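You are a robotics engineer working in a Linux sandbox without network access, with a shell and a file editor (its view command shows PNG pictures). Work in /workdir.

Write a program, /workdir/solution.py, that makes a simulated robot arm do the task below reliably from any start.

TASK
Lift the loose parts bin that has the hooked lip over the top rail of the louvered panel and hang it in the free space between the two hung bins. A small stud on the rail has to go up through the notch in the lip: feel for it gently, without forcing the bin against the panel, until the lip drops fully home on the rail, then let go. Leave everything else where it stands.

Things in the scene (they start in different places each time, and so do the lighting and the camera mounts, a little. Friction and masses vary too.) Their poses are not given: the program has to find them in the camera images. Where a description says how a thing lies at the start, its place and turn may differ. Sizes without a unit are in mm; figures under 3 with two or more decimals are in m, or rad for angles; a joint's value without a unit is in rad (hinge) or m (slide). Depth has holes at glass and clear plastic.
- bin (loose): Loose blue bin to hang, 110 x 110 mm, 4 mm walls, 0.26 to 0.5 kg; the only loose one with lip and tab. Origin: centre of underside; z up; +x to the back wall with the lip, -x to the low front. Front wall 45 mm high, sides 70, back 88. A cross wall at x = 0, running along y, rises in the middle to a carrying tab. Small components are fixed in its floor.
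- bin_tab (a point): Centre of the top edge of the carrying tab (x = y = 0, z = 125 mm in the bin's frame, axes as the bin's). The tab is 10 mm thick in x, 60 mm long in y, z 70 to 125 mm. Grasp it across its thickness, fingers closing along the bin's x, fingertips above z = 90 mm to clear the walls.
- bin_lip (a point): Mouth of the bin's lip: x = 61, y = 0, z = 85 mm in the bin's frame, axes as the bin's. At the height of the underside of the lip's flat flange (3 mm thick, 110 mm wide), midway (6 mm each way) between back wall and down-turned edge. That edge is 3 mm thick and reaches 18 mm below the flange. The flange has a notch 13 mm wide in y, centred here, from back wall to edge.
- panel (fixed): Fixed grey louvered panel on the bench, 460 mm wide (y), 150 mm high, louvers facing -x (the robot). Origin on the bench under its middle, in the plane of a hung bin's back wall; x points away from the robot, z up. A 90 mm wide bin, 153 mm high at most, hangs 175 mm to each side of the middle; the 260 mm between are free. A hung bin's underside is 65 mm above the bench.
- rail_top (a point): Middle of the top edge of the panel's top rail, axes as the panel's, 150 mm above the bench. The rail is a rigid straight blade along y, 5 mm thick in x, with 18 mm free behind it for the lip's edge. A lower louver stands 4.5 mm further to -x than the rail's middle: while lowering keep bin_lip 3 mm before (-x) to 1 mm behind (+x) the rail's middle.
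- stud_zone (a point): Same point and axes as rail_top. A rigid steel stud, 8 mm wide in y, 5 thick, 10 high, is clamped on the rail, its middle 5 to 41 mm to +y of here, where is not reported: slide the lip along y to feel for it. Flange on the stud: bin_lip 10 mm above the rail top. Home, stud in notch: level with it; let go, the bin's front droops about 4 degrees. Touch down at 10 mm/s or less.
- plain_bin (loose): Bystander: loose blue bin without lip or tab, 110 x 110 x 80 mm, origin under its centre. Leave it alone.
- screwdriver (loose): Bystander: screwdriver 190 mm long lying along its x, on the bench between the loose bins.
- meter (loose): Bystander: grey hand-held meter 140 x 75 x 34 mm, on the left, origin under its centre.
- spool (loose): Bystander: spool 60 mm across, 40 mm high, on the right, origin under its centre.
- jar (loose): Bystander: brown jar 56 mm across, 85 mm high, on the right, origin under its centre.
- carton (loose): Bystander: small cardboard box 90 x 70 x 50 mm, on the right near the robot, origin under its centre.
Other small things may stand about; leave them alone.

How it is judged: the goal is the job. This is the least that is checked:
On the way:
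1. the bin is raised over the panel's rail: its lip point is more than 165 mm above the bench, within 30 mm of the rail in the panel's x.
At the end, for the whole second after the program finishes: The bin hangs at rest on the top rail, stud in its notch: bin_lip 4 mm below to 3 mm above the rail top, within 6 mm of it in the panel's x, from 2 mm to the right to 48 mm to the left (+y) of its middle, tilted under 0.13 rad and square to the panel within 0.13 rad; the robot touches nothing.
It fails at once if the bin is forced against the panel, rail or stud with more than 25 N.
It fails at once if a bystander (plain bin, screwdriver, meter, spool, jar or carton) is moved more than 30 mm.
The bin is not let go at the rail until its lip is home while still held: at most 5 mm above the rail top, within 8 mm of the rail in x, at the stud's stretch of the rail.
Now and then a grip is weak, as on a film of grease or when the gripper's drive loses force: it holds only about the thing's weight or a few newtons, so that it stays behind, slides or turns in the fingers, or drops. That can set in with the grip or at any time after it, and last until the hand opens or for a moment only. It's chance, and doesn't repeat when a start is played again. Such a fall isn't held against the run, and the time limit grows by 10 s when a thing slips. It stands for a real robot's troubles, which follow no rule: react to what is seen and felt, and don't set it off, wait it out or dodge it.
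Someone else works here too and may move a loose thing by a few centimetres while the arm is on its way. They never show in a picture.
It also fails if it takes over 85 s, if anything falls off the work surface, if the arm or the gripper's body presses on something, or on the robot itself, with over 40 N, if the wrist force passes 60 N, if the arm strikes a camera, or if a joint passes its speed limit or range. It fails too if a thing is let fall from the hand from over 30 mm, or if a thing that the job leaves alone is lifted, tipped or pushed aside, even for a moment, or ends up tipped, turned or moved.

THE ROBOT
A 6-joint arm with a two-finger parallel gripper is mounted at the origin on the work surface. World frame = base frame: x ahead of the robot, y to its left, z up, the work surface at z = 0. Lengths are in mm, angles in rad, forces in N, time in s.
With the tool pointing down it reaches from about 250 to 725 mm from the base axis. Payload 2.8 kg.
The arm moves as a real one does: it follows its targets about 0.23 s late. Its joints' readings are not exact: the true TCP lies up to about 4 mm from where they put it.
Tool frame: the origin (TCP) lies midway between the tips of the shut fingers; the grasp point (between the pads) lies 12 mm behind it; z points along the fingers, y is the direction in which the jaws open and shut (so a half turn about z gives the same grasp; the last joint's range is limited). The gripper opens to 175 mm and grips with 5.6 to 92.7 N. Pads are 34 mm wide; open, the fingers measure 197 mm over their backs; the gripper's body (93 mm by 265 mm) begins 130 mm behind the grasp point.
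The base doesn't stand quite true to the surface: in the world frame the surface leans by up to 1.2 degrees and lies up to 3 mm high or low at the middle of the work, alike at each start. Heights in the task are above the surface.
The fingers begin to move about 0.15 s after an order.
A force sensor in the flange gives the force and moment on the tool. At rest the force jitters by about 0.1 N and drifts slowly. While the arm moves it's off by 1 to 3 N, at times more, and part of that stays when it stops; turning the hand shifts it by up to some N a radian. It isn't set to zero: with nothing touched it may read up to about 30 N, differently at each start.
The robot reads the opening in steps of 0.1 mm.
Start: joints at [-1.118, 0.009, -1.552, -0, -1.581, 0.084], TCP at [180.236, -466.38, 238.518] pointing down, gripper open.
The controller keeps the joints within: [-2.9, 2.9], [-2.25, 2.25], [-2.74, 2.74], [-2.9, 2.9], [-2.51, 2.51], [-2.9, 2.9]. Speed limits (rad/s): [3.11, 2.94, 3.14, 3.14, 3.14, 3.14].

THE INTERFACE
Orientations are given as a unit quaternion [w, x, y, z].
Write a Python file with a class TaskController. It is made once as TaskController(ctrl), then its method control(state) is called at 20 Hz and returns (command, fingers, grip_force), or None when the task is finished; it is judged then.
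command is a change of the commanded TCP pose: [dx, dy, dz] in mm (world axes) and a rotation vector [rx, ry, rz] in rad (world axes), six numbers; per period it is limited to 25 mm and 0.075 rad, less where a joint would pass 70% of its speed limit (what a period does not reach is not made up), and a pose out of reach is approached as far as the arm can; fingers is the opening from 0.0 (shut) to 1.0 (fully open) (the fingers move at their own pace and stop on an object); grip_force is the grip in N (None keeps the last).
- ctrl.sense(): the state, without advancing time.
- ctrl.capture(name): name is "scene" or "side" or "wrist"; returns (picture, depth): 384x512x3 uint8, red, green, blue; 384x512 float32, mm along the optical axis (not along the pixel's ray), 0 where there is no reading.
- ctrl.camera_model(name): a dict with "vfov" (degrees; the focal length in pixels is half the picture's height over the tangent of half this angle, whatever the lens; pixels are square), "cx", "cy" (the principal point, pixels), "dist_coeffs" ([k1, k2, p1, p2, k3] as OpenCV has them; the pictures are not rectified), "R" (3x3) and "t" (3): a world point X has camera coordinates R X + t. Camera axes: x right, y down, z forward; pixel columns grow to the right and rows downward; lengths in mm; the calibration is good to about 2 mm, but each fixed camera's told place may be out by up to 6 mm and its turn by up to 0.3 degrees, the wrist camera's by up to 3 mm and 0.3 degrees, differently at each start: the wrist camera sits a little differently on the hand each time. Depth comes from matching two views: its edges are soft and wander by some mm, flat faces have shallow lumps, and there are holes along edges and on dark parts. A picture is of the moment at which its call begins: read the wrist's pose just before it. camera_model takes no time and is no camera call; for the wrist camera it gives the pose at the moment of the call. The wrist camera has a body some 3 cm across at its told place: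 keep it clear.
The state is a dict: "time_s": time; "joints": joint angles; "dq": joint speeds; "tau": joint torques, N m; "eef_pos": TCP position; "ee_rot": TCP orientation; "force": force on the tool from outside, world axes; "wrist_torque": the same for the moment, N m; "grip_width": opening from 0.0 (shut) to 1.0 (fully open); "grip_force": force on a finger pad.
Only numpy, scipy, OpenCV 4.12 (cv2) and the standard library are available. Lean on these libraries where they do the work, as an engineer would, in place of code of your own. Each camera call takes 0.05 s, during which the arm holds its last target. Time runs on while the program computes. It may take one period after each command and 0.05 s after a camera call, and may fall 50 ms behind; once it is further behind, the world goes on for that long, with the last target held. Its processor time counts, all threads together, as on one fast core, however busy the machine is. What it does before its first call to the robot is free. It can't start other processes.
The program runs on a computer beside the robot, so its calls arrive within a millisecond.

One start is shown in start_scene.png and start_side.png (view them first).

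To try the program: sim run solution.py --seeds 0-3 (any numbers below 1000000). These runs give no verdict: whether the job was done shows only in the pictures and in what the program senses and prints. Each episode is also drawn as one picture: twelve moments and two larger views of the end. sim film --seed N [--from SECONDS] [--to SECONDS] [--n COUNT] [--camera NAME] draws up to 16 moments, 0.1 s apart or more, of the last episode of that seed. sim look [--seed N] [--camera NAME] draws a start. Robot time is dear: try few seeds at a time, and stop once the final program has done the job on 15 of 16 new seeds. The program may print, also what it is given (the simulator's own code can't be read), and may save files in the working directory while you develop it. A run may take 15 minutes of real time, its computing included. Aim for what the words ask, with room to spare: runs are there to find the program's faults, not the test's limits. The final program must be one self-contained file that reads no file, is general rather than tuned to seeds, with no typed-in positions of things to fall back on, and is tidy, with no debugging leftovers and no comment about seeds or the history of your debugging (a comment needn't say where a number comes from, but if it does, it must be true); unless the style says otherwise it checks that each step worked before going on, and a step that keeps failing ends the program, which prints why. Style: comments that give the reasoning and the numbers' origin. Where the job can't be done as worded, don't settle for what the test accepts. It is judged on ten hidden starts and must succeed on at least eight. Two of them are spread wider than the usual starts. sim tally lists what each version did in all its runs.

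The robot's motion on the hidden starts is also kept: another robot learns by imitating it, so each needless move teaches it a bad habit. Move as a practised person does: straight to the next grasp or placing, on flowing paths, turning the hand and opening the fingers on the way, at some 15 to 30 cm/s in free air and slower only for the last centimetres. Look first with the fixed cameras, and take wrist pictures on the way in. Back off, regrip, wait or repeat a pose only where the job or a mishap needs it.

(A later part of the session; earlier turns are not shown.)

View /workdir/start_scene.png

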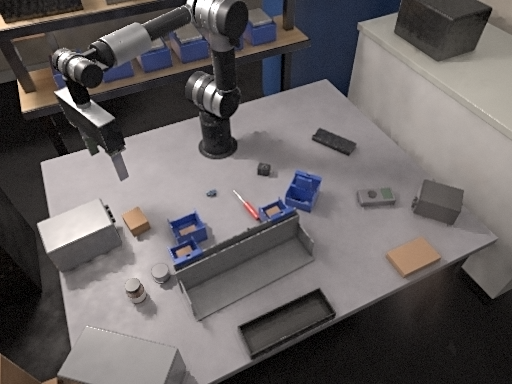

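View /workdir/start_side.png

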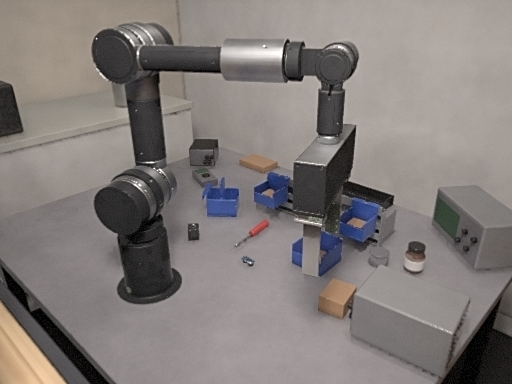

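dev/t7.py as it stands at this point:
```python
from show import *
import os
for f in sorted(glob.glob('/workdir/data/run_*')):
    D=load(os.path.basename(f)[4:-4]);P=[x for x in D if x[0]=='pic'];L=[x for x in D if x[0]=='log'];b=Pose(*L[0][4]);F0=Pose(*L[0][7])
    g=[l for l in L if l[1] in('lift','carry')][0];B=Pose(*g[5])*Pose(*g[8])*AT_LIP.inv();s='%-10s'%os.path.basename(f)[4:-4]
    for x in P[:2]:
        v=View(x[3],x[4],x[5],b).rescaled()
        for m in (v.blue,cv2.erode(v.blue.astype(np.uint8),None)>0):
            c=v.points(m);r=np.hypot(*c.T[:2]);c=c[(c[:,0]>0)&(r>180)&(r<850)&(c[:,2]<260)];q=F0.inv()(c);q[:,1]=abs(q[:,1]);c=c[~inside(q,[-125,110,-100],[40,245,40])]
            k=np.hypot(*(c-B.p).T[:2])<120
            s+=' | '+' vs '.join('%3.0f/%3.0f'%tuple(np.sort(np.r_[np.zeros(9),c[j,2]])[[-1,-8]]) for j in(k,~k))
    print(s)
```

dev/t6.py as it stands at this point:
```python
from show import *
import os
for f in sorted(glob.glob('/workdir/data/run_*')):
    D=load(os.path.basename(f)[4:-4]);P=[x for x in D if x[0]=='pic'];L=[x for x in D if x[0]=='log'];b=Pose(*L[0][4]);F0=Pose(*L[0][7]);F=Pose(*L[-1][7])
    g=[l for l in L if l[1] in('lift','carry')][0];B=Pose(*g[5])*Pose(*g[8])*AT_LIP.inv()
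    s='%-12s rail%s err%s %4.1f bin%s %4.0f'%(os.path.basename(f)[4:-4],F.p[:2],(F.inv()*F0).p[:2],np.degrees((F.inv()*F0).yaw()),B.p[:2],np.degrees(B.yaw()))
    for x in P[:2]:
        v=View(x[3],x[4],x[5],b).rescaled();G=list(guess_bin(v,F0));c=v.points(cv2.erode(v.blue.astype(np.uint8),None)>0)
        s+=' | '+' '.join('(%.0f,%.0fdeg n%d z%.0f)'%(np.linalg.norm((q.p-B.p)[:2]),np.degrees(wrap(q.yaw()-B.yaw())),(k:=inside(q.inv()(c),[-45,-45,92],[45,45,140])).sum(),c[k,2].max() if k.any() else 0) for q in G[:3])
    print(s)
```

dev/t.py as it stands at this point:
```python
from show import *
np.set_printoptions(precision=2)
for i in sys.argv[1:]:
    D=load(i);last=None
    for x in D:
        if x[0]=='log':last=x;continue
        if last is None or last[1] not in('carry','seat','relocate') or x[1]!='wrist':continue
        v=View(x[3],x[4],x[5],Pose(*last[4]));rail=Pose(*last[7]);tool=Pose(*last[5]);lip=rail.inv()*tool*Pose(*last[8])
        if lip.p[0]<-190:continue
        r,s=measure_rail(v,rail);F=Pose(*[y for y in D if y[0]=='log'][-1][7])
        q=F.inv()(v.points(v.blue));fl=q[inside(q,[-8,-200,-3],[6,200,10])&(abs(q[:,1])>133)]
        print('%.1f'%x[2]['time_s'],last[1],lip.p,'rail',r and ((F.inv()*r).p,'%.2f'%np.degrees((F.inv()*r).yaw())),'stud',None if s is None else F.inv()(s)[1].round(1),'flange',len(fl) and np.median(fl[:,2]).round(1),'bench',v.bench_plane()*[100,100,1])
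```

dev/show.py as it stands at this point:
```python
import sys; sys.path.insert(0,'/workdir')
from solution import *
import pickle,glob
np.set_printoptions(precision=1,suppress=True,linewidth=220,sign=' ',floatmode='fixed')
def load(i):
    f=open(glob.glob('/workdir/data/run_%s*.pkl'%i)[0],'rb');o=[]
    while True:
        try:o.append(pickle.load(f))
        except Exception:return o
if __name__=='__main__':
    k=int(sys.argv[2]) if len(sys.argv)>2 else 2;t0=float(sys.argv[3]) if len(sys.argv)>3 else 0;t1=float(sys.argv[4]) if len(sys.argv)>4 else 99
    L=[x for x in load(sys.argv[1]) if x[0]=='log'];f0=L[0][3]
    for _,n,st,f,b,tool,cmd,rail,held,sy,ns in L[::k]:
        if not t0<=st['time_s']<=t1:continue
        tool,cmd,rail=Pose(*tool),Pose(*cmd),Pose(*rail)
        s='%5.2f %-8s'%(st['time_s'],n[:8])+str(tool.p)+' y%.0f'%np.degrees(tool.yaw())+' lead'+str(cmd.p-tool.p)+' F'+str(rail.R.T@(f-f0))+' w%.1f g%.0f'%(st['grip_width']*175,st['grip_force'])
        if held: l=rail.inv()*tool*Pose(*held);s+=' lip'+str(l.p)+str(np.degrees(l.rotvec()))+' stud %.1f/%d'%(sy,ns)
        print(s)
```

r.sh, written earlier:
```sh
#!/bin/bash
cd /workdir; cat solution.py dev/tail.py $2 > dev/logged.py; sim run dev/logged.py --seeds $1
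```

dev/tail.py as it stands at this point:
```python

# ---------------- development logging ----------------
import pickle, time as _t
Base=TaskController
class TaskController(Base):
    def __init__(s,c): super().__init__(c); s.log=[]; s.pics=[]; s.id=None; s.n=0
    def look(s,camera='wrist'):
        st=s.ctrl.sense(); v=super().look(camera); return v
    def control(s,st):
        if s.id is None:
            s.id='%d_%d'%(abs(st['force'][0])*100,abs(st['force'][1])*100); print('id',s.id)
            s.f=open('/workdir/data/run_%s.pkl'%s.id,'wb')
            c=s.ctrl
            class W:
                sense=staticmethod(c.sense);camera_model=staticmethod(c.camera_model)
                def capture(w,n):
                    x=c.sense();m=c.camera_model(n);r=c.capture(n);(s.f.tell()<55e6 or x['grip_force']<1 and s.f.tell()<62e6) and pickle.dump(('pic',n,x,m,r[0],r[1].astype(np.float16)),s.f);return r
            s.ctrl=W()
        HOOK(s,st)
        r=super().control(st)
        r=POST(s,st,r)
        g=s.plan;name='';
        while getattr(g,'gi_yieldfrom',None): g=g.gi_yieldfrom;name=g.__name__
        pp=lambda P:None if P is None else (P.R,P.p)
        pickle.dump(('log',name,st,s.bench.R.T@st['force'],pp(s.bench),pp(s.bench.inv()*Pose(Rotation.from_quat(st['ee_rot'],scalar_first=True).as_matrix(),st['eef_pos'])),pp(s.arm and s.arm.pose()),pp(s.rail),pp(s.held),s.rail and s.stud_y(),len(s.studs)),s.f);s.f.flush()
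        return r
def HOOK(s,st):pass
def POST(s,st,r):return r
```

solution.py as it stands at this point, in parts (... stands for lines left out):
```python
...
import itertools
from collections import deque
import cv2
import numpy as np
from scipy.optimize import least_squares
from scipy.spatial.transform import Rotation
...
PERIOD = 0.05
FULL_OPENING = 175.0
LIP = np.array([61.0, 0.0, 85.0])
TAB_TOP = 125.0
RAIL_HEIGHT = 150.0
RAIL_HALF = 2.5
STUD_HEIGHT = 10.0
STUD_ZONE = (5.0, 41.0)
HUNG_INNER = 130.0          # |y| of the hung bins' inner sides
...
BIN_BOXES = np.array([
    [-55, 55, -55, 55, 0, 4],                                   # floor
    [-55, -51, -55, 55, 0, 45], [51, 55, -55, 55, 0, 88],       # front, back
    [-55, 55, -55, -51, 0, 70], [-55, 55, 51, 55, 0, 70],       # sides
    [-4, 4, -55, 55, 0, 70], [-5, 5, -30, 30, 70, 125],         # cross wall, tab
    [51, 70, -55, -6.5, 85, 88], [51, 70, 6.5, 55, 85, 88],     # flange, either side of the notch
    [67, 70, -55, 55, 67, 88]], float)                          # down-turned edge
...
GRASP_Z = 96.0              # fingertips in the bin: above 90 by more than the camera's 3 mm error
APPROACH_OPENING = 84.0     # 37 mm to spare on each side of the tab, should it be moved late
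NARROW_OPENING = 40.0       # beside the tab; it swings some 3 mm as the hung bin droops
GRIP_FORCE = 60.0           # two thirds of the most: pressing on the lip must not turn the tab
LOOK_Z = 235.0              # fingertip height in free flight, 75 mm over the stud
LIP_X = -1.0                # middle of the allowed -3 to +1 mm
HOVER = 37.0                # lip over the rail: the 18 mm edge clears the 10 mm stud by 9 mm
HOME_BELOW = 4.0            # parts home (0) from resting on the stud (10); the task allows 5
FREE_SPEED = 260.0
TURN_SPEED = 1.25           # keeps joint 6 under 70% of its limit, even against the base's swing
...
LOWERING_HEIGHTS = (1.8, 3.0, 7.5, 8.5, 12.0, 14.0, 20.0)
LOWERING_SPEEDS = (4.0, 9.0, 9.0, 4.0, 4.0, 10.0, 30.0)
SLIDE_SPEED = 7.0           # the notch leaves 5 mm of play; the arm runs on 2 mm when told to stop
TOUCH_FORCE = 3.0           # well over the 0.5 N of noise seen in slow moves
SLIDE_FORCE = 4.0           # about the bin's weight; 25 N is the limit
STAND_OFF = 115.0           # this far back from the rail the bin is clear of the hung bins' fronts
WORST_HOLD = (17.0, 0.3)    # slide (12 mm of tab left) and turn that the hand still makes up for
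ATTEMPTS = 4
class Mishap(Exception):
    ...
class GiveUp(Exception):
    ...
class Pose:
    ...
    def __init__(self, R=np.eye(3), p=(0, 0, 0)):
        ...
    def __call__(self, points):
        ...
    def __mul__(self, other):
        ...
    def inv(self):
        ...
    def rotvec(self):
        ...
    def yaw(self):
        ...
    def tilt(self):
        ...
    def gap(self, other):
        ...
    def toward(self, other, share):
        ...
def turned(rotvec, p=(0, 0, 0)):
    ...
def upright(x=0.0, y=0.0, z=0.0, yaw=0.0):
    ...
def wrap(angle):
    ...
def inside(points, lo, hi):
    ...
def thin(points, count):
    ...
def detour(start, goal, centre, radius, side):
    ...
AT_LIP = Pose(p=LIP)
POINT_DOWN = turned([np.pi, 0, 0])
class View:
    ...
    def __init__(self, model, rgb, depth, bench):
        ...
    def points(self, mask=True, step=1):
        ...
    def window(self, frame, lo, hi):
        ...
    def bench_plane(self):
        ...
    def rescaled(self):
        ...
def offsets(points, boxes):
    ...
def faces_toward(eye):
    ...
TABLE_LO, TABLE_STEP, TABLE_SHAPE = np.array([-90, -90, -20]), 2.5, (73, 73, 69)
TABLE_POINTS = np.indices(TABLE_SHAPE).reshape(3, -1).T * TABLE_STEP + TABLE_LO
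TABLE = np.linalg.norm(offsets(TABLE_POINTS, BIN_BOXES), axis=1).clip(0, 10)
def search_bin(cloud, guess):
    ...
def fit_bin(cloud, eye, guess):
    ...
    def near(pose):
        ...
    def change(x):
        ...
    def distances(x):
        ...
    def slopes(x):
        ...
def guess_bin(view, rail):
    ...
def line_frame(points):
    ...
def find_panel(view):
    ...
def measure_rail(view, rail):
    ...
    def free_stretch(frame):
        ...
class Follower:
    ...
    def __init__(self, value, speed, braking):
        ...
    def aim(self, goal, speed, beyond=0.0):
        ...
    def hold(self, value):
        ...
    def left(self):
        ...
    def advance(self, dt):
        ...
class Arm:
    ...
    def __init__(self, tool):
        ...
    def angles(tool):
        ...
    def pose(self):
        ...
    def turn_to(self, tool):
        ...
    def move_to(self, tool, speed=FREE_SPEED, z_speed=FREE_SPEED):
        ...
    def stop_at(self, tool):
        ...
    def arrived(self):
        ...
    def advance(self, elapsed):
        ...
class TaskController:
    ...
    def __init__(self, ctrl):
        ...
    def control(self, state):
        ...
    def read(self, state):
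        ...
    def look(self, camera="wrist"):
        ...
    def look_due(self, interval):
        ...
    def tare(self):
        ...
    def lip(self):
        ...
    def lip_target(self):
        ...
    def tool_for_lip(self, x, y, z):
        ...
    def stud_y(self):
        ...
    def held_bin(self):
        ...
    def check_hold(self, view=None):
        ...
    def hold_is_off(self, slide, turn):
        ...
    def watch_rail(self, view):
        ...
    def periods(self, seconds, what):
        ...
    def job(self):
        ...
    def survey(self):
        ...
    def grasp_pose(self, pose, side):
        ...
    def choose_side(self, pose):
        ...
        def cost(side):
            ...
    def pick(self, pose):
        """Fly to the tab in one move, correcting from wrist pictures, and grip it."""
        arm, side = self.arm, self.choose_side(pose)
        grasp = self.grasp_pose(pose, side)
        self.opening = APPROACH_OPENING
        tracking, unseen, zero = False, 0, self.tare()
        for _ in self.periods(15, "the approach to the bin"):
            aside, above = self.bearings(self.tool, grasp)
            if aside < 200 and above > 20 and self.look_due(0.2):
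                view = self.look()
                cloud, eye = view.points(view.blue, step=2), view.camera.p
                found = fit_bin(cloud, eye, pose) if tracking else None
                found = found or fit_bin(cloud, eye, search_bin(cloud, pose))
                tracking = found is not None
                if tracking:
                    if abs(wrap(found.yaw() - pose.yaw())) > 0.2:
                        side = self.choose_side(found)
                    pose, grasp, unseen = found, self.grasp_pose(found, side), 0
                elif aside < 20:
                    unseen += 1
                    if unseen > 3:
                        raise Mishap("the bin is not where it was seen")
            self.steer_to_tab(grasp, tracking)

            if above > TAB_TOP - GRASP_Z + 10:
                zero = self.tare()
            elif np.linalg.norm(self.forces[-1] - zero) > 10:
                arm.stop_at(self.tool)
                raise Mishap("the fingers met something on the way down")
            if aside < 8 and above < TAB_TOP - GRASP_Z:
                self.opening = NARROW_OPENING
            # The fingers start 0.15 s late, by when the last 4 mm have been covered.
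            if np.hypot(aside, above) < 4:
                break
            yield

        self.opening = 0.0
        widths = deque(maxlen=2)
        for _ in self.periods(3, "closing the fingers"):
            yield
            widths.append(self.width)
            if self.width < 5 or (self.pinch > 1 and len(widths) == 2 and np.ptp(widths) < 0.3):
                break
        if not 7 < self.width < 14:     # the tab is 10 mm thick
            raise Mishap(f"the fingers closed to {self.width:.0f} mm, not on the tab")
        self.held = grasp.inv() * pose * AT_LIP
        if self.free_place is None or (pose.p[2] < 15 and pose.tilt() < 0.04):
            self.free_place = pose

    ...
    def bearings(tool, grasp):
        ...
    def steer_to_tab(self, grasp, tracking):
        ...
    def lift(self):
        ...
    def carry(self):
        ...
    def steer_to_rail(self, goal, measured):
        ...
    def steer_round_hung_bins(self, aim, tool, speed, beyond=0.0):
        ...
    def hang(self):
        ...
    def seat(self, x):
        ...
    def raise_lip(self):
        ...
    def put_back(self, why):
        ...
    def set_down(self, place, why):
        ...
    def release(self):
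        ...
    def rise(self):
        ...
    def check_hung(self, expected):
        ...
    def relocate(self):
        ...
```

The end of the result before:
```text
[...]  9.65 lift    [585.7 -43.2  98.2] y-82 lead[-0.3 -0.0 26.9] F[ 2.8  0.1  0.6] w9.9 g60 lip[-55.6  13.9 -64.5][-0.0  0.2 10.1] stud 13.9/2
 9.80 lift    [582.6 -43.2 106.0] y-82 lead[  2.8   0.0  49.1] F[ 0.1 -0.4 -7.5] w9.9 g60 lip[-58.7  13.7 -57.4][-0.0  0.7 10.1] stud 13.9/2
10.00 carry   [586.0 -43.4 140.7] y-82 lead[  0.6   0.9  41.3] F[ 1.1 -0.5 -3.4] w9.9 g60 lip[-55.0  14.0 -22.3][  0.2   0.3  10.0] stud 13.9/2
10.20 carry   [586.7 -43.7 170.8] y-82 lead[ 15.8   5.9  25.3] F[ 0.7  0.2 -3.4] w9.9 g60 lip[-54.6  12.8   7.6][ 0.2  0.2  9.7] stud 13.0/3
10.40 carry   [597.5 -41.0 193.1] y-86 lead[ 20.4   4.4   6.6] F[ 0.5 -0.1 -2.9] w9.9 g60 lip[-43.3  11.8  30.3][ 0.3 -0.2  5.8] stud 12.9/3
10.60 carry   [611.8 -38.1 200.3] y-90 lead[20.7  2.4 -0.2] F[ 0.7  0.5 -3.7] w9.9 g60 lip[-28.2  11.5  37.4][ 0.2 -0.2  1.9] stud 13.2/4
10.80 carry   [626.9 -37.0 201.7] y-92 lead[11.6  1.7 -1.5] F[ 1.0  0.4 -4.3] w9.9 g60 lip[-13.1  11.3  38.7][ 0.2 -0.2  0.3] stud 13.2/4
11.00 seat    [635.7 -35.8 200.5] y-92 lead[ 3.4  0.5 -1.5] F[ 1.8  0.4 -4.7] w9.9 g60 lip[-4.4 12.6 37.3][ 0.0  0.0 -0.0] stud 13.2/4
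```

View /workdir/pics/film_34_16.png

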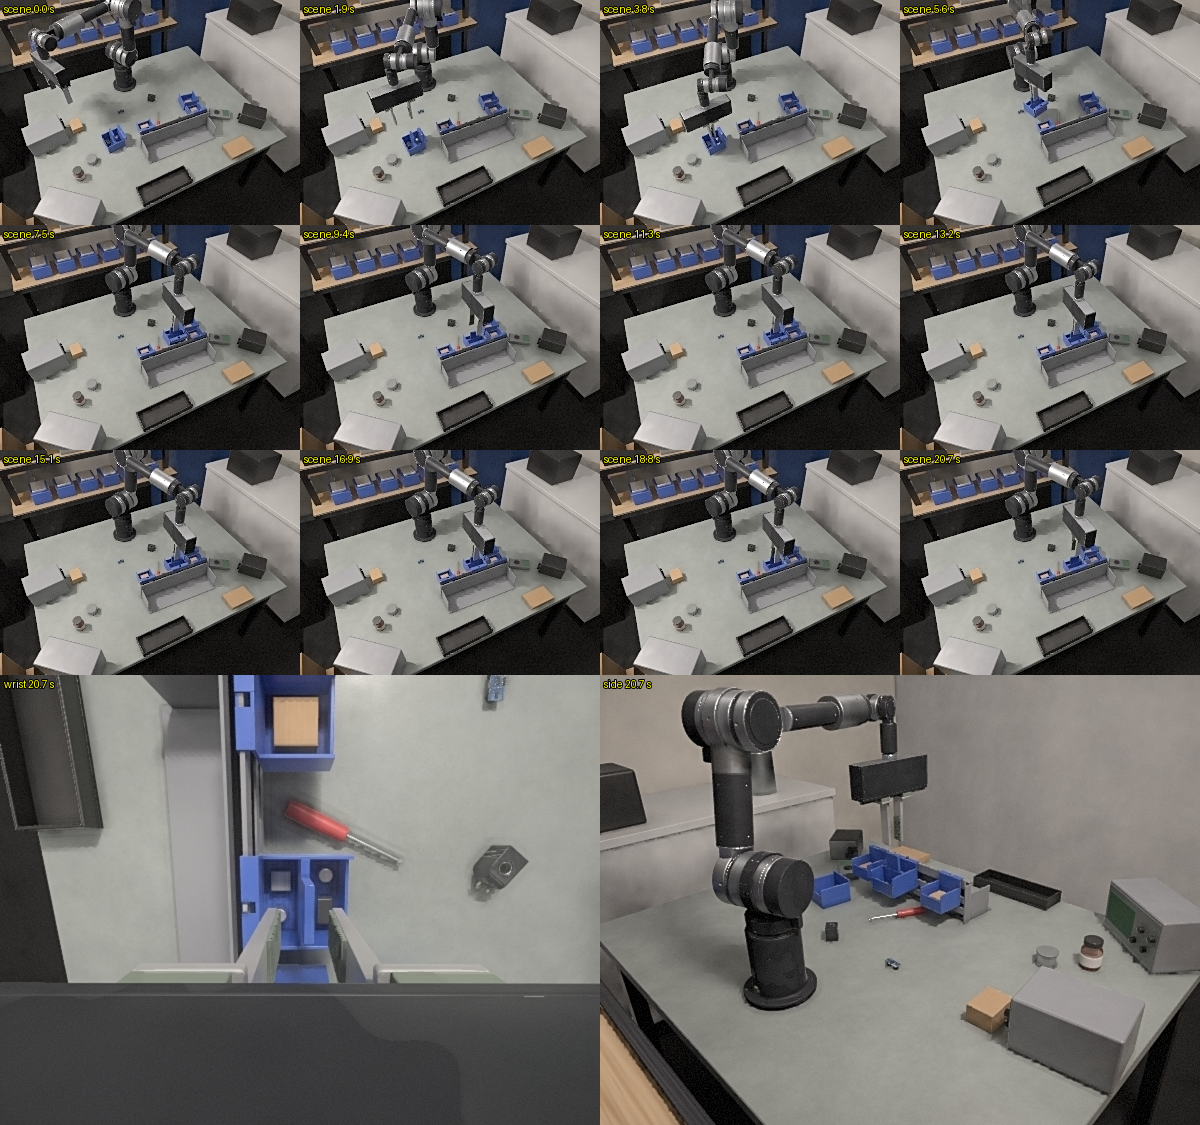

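```bash
cd /workdir; python3 - <<'E'
s=open('solution.py').read()
a='''            if self.width < 5 or (self.pinch > 1 and len(widths) == 2 and np.ptp(widths) < 0.3):
                break
'''
assert a in s
s=s.replace(a,'''            stopped = len(widths) == 2 and np.ptp(widths) < 0.3
            if stopped and (self.pinch > 1 or self.width < 14):
                break
''')
open('solution.py','w').write(s)
E
sim run solution.py --seeds 200-207 | grep -v -e printed:
```

```text
seed 200: ran (19.8 s, 0.25 s of it while the program computed)
  peaks (forces smoothed over 0.04 s; joint_speed as a share of its limit): {'wrist_N': 5.5, 'joint_speed': 0.57}
    4.5 s: the bin is not where it was seen
    18.4 s: the bin hangs on the rail, lip at x -2.7, y 24.7, z -0.5 mm, tilt 0.05 rad
seed 201: ran (12.9 s, 0.05 s of it while the program computed)
  peaks (forces smoothed over 0.04 s; joint_speed as a share of its limit): {'wrist_N': 6.23, 'joint_speed': 0.42}
    11.6 s: the bin hangs on the rail, lip at x -3.1, y 29.7, z 0.1 mm, tilt 0.06 rad
seed 202: ran (14.35 s, 0.05 s of it while the program computed)
  peaks (forces smoothed over 0.04 s; joint_speed as a share of its limit): {'wrist_N': 6.22, 'joint_speed': 0.4}
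    13.0 s: the bin hangs on the rail, lip at x -2.5, y 16.4, z -1.0 mm, tilt 0.06 rad
seed 203: ran (13.87 s, 0.07 s of it while the program computed)
  peaks (forces smoothed over 0.04 s; joint_speed as a share of its limit): {'wrist_N': 5.92, 'joint_speed': 0.25}; upsets: ['bin was moved 23 mm at 2.1 s']
    12.5 s: the bin hangs on the rail, lip at x -1.4, y 18.0, z -0.7 mm, tilt 0.05 rad
seed 204: ran (13.32 s, 0.07 s of it while the program computed)
  peaks (forces smoothed over 0.04 s; joint_speed as a share of its limit): {'wrist_N': 6.81, 'joint_speed': 0.55}
    12.0 s: the bin hangs on the rail, lip at x -2.9, y 6.7, z -0.6 mm, tilt 0.06 rad
seed 205: ran (14.29 s, 0.09 s of it while the program computed)
  peaks (forces smoothed over 0.04 s; joint_speed as a share of its limit): {'wrist_N': 7.33, 'joint_speed': 0.53}; upsets: ['bin was moved 21 mm at 1.5 s']
    12.9 s: the bin hangs on the rail, lip at x -2.9, y 22.9, z -0.5 mm, tilt 0.05 rad
seed 206: ran (16.15 s)
  peaks (forces smoothed over 0.04 s; joint_speed as a share of its limit): {'wrist_N': 6.75, 'joint_speed': 0.48}; upsets: ['bin was moved 22 mm at 4.1 s']
    14.8 s: the bin hangs on the rail, lip at x -1.8, y 38.2, z -0.9 mm, tilt 0.05 rad
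seed 207: ran (12.87 s, 0.07 s of it while the program computed)
  peaks (forces smoothed over 0.04 s; joint_speed as a share of its limit): {'wrist_N': 6.03, 'joint_speed': 0.44}; upsets: ['bin was moved 16 mm at 1.1 s']
    11.5 s: the bin hangs on the rail, lip at x -3.1, y 49.6, z -2.2 mm, tilt 0.06 rad
seed 200 drawn, picture: /workdir/pics/film_44_200.png
seed 201 drawn, picture: /workdir/pics/film_44_201.png
seed 202 drawn, picture: /workdir/pics/film_44_202.png
seed 203 drawn, picture: /workdir/pics/film_44_203.png
seed 204 drawn, picture: /workdir/pics/film_44_204.png
seed 205 drawn, picture: /workdir/pics/film_44_205.png
seed 206 drawn, picture: /workdir/pics/film_44_206.png
seed 207 drawn, picture: /workdir/pics/film_44_207.png
8 run
```

```bash
cd /workdir; sed -i 's/r\[1\].astype(np.float16)/r[1]/' dev/tail.py; ./r.sh 200; ./r.sh 207
```

View /workdir/pics/film_44_207.png

View /workdir/pics/film_44_200.png

```text
seed 200: ran (23.36 s, 0.51 s of it while the program computed)
  peaks (forces smoothed over 0.04 s; joint_speed as a share of its limit): {'wrist_N': 5.62, 'joint_speed': 0.57}
  printed:
    id 729_2459
    4.5 s: the bin is not where it was seen
    6.3 s: the bin is not where it was seen
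    8.1 s: the bin is not where it was seen
    22.0 s: the bin hangs on the rail, lip at x -3.5, y 25.0, z -0.5 mm, tilt 0.06 rad
seed 200 drawn, picture: /workdir/pics/film_45_200.png
1 run
seed 207: ran (13.87 s, 0.07 s of it while the program computed)
  peaks (forces smoothed over 0.04 s; joint_speed as a share of its limit): {'wrist_N': 6.65, 'joint_speed': 0.44}; upsets: ['bin was moved 16 mm at 1.2 s']
  printed:
    id 90_688
    12.5 s: the bin hangs on the rail, lip at x -3.3, y 45.9, z -2.1 mm, tilt 0.06 rad
seed 207 drawn, picture: /workdir/pics/film_46_207.png
1 run
```

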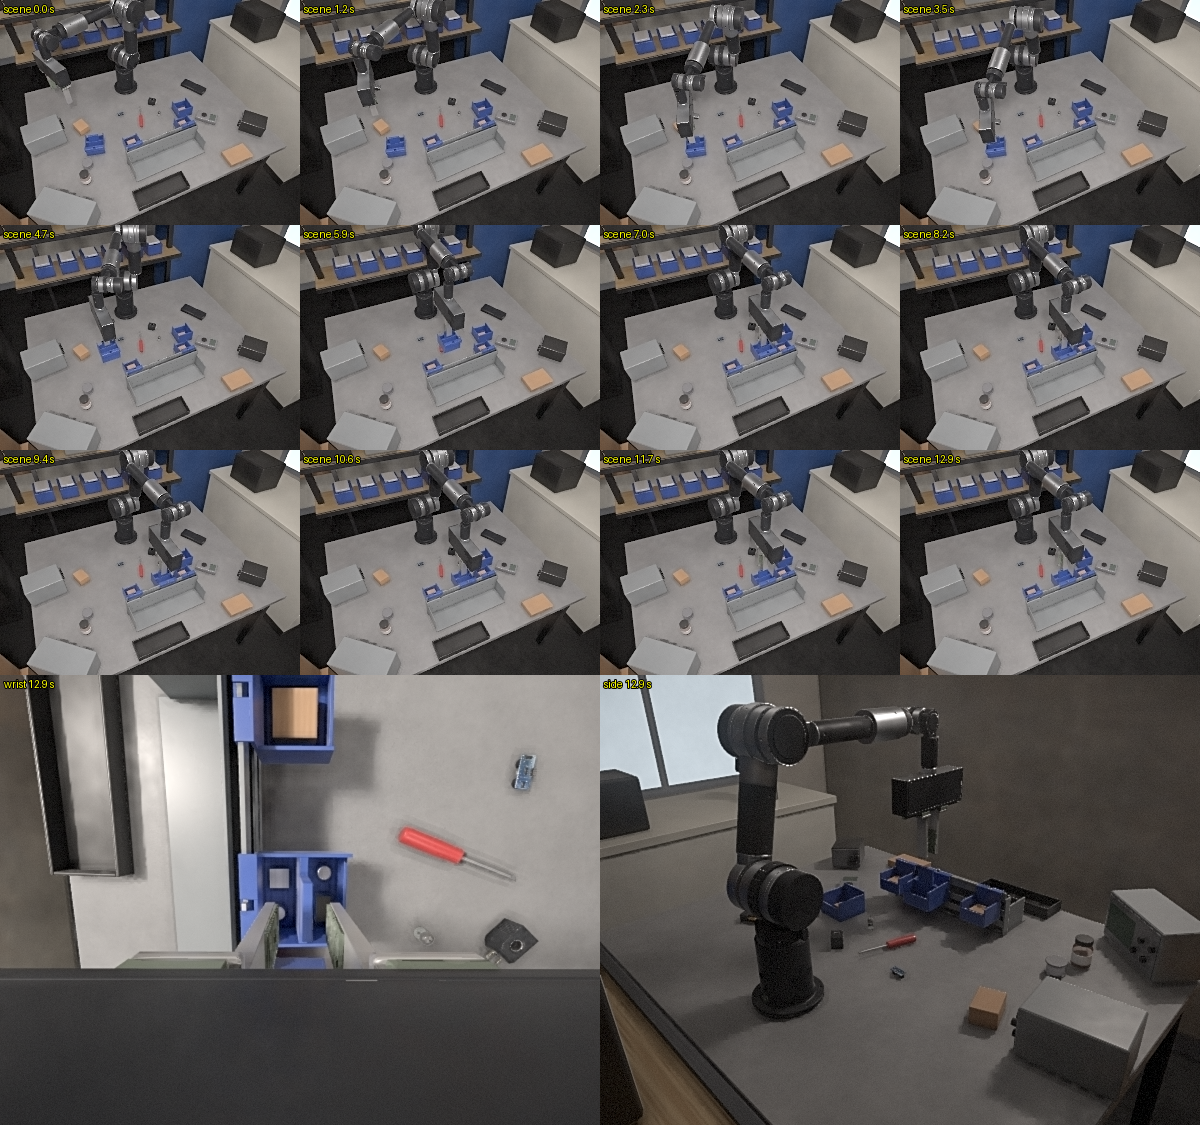

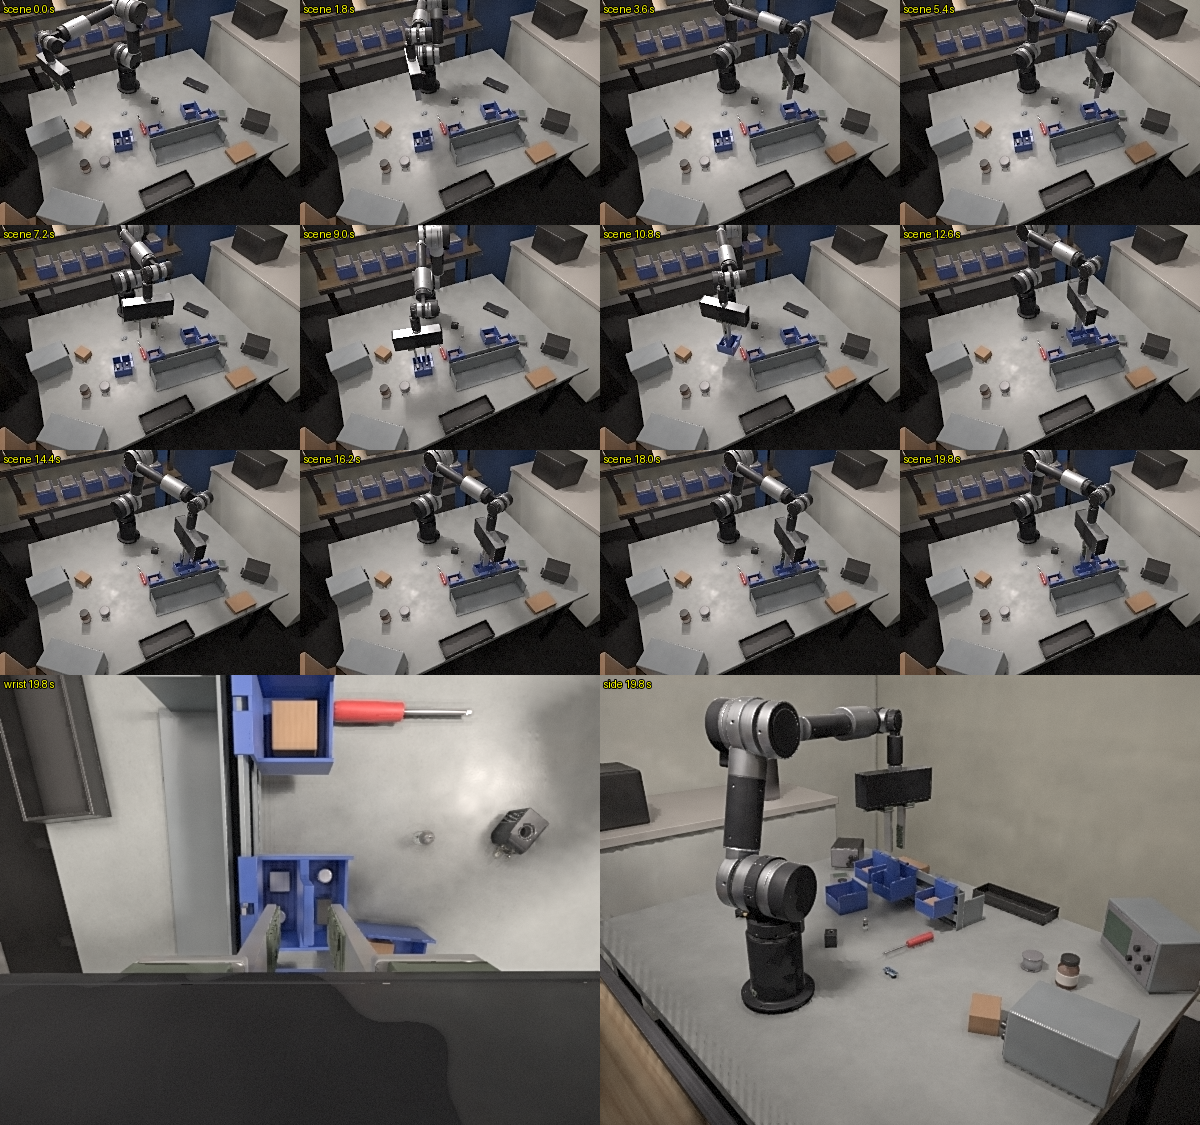

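```bash
cd /workdir/dev; python3 t7.py; python3 t6.py | cut -c1-260; python3 t.py 90_ | head -14 | cut -c1-140; python3 summ.py 90_; cat > t9.py <<'E'
from show import *
D=load('729_');P=[x for x in D if x[0]=='pic'];L=[x for x in D if x[0]=='log'];b=Pose(*L[0][4]);F0=Pose(*L[0][7])
v=View(*P[0][3:],b).rescaled();cloud=v.points(cv2.erode(v.blue.astype(np.uint8),None)>0);r=np.hypot(*cloud.T[:2]);cloud=cloud[(cloud[:,0]>0)&(r<850)&(cloud[:,2]<260)]
q=F0.inv()(cloud);m=q.copy();m[:,1]=abs(m[:,1]);k=~inside(m,[-125,110,-100],[40,245,40]);print(q[k][np.argsort(-q[k,2])[:25]]+[0,0,150])
D=load('90_');L=[x for x in D if x[0]=='log'];b=Pose(*L[0][4]);F=Pose(*L[-1][7]);last=None;ims=[]
for x in D:
    if x[0]=='log':last=x;continue
    if last and last[1]=='carry' and (F.inv()*Pose(*last[5])).p[1]>-90 and len(ims)<4:
        v=View(*x[3:],b);q=F.inv()(v.points());bl=v.blue[v.depth>0];im=np.zeros((300,1400,3),np.uint8)
        for z in (0,3):cv2.line(im,(0,150-10*z),(1400,150-10*z),(0,90,0))
        cv2.line(im,(700-390,0),(700-390,300),(0,90,0))
        for p,c in zip(q[abs(q[:,0])<7],bl[abs(q[:,0])<7]):cv2.circle(im,(int(700+3*p[1]),int(150-10*p[2])),1,(255,100,0) if c else (255,255,255),-1)
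        ims.append(np.hstack([im,x[4][:300,:400,::-1]]))
cv2.imwrite('/workdir/pics/a.png',np.vstack(ims))
E
python3 t9.py
```

View /workdir/pics/a.png

```text
1496_206   | 115/110 vs  73/ 70 | 115/110 vs  72/ 69 | 230/134 vs 232/112 | 230/133 vs 112/ 63
636_1066   | 122/120 vs  65/ 62 | 122/120 vs  65/ 61 | 132/117 vs 246/192 | 127/116 vs 233/104
654_172    | 117/110 vs  77/ 71 | 117/110 vs  77/ 71 | 135/119 vs 254/199 | 127/108 vs 200/141
729_2459   |  96/ 79 vs  76/ 69 |  82/ 62 vs  76/ 69 | 156/108 vs 198/145 | 106/ 93 vs 106/ 70
90_688     | 121/118 vs  76/ 73 | 121/118 vs  75/ 72 | 123/120 vs 106/ 69 | 120/118 vs 104/ 66
1496_206     rail[701.3 -49.9] err[ 9.3 -1.0] -0.3 bin[ 398.0 -354.5]   53 | (12,-3deg n48 z115) (11,7deg n48 z115) (8,-3deg n48 z115) | (11,7deg n0 z0) (8,-3deg n177 z133) (9,-3deg n177 z133)
636_1066     rail[ 604.0    5.3] err[ 12.2   6.2] -0.6 bin[ 517.6 -319.6]   46 | (22,-6deg n68 z122) (23,4deg n68 z122) (19,4deg n68 z122) | (30,4deg n120 z127) (32,4deg n117 z127)
654_172      rail[ 602.8  104.9] err[ 8.6  0.6] -0.2 bin[ 518.3 -274.4]   95 | (12,-5deg n42 z117) (15,5deg n42 z117) (10,-5deg n42 z117) | (15,175deg n7 z123)
729_2459     rail[ 630.3  135.1] err[ 6.5 -2.3] -0.7 bin[ 507.0 -232.0]   77 | (520,-87deg n0 z0) (519,-87deg n0 z0) | (1,3deg n1 z92) (4,-7deg n0 z0)
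90_688       rail[645.6  -8.8] err[-1.2 13.9] -0.7 bin[ 486.7 -369.9]  -14 | (16,4deg n100 z121) (15,4deg n100 z121) (21,4deg n100 z121) | (23,4deg n116 z120) (29,4deg n116 z120) (26,4deg n116 z120)
4.1 carry [-100.89 -385.07    8.53] rail None stud None flange 0 bench [ 0.12 -0.08 -0.81]
4.5 carry [-116.14 -331.12   36.81] rail None stud None flange 0 bench [ 0.15  0.03 -0.62]
4.9 carry [-150.73 -238.89   39.78] rail None stud None flange 1.3 bench [ 0.14  0.03 -1.01]
5.3 carry [-157.29 -144.52   40.46] rail None stud None flange 0.9 bench [ 0.12  0.05 -1.23]
5.5 carry [-145.83  -96.49   40.44] rail None stud None flange 0 bench [ 0.10  0.06 -1.30]
5.7 carry [-135.34  -55.41   39.86] rail (array([ 0.21, 13.92, -1.85]), '-0.18') stud None flange -1.4 bench [ 0.07  0.08 -1.35]
5.9 carry [-120.79  -21.14   40.99] rail (array([-0.33, 13.93, -1.46]), '0.17') stud 47.2 flange 0.9 bench [ 0.07  0.11 -1.26]
6.1 carry [-94.42  -3.15  39.62] rail (array([  0.12, -30.21,  -1.49]), '-0.58') stud None flange 0.8 bench [ 0.07  0.10 -1.20]
6.3 carry [-71.53  34.40  38.86] rail (array([  0.07, -12.53,   0.94]), '-0.05') stud None flange 0.8 bench [ 0.08  0.15 -1.05]
6.5 carry [-51.18  47.68  37.16] rail (array([-0.04,  8.36,  0.03]), '0.11') stud 46.3 flange 1.0 bench [ 0.06  0.14 -1.00]
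6.7 carry [-30.38  41.69  37.90] rail (array([-0.20, 10.33, -0.95]), '0.33') stud 45.9 flange 0.9 bench [ 0.07  0.13 -0.88]
6.9 carry [-14.69  44.28  37.51] rail (array([-0.15, 11.41, -1.26]), '-0.11') stud None flange 1.1 bench [ 0.17  0.17 -0.75]
7.1 carry [-4.85 45.53 37.01] rail (array([ 0.43, 11.36, -0.87]), '-0.58') stud 52.4 flange 1.1 bench [ 0.14  0.14 -0.74]
7.3 seat [-1.83 45.95 37.11] rail (array([ 0.58, 10.51, -0.73]), '-0.74') stud None flange 1.2 bench [ 0.16  0.19 -0.68]
90_        pick 0.0 lift 3.3 carr 3.8 seat 7.1 rele 11.5 rise 11.8  12.5 | clear 30 home[-0.7 46.5 -2.0] stud 46.8/2 Fmax[ 2.7  0.8  9.9] j6 1.7 end[-3.3 45.2 -2.0][-0.0 -3.4 -1.1] bad 0/24
[[ -79.0 -376.4   81.5]
 [-132.2  166.5   75.9]
 [ -63.3 -381.1   73.9]
 [-128.3  151.8   73.5]
 [-128.3  169.4   73.0]
 [-134.0  177.1   70.2]
 [-126.0  151.2   70.2]
 [-133.4  115.8   69.4]
 [-132.0  136.9   69.2]
 [-132.4  119.7   69.1]
 [-133.1  150.6   68.9]
 [-131.5  123.7   68.5]
 [-128.1  117.8   68.4]
 [-129.3  179.4   68.3]
 [-130.1  144.8   68.2]
 [-136.9  174.5   68.1]
 [-132.2  106.8   68.0]
 [-131.0  176.0   67.7]
 [-131.0  128.0   67.5]
 [-136.5  113.3   67.1]
 [-131.1  132.6   65.7]
 [-141.5  168.4   65.5]
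 [-136.1  135.1   65.4]
 [-133.7  142.7   65.1]
 [-131.3  150.3   65.0]]
```

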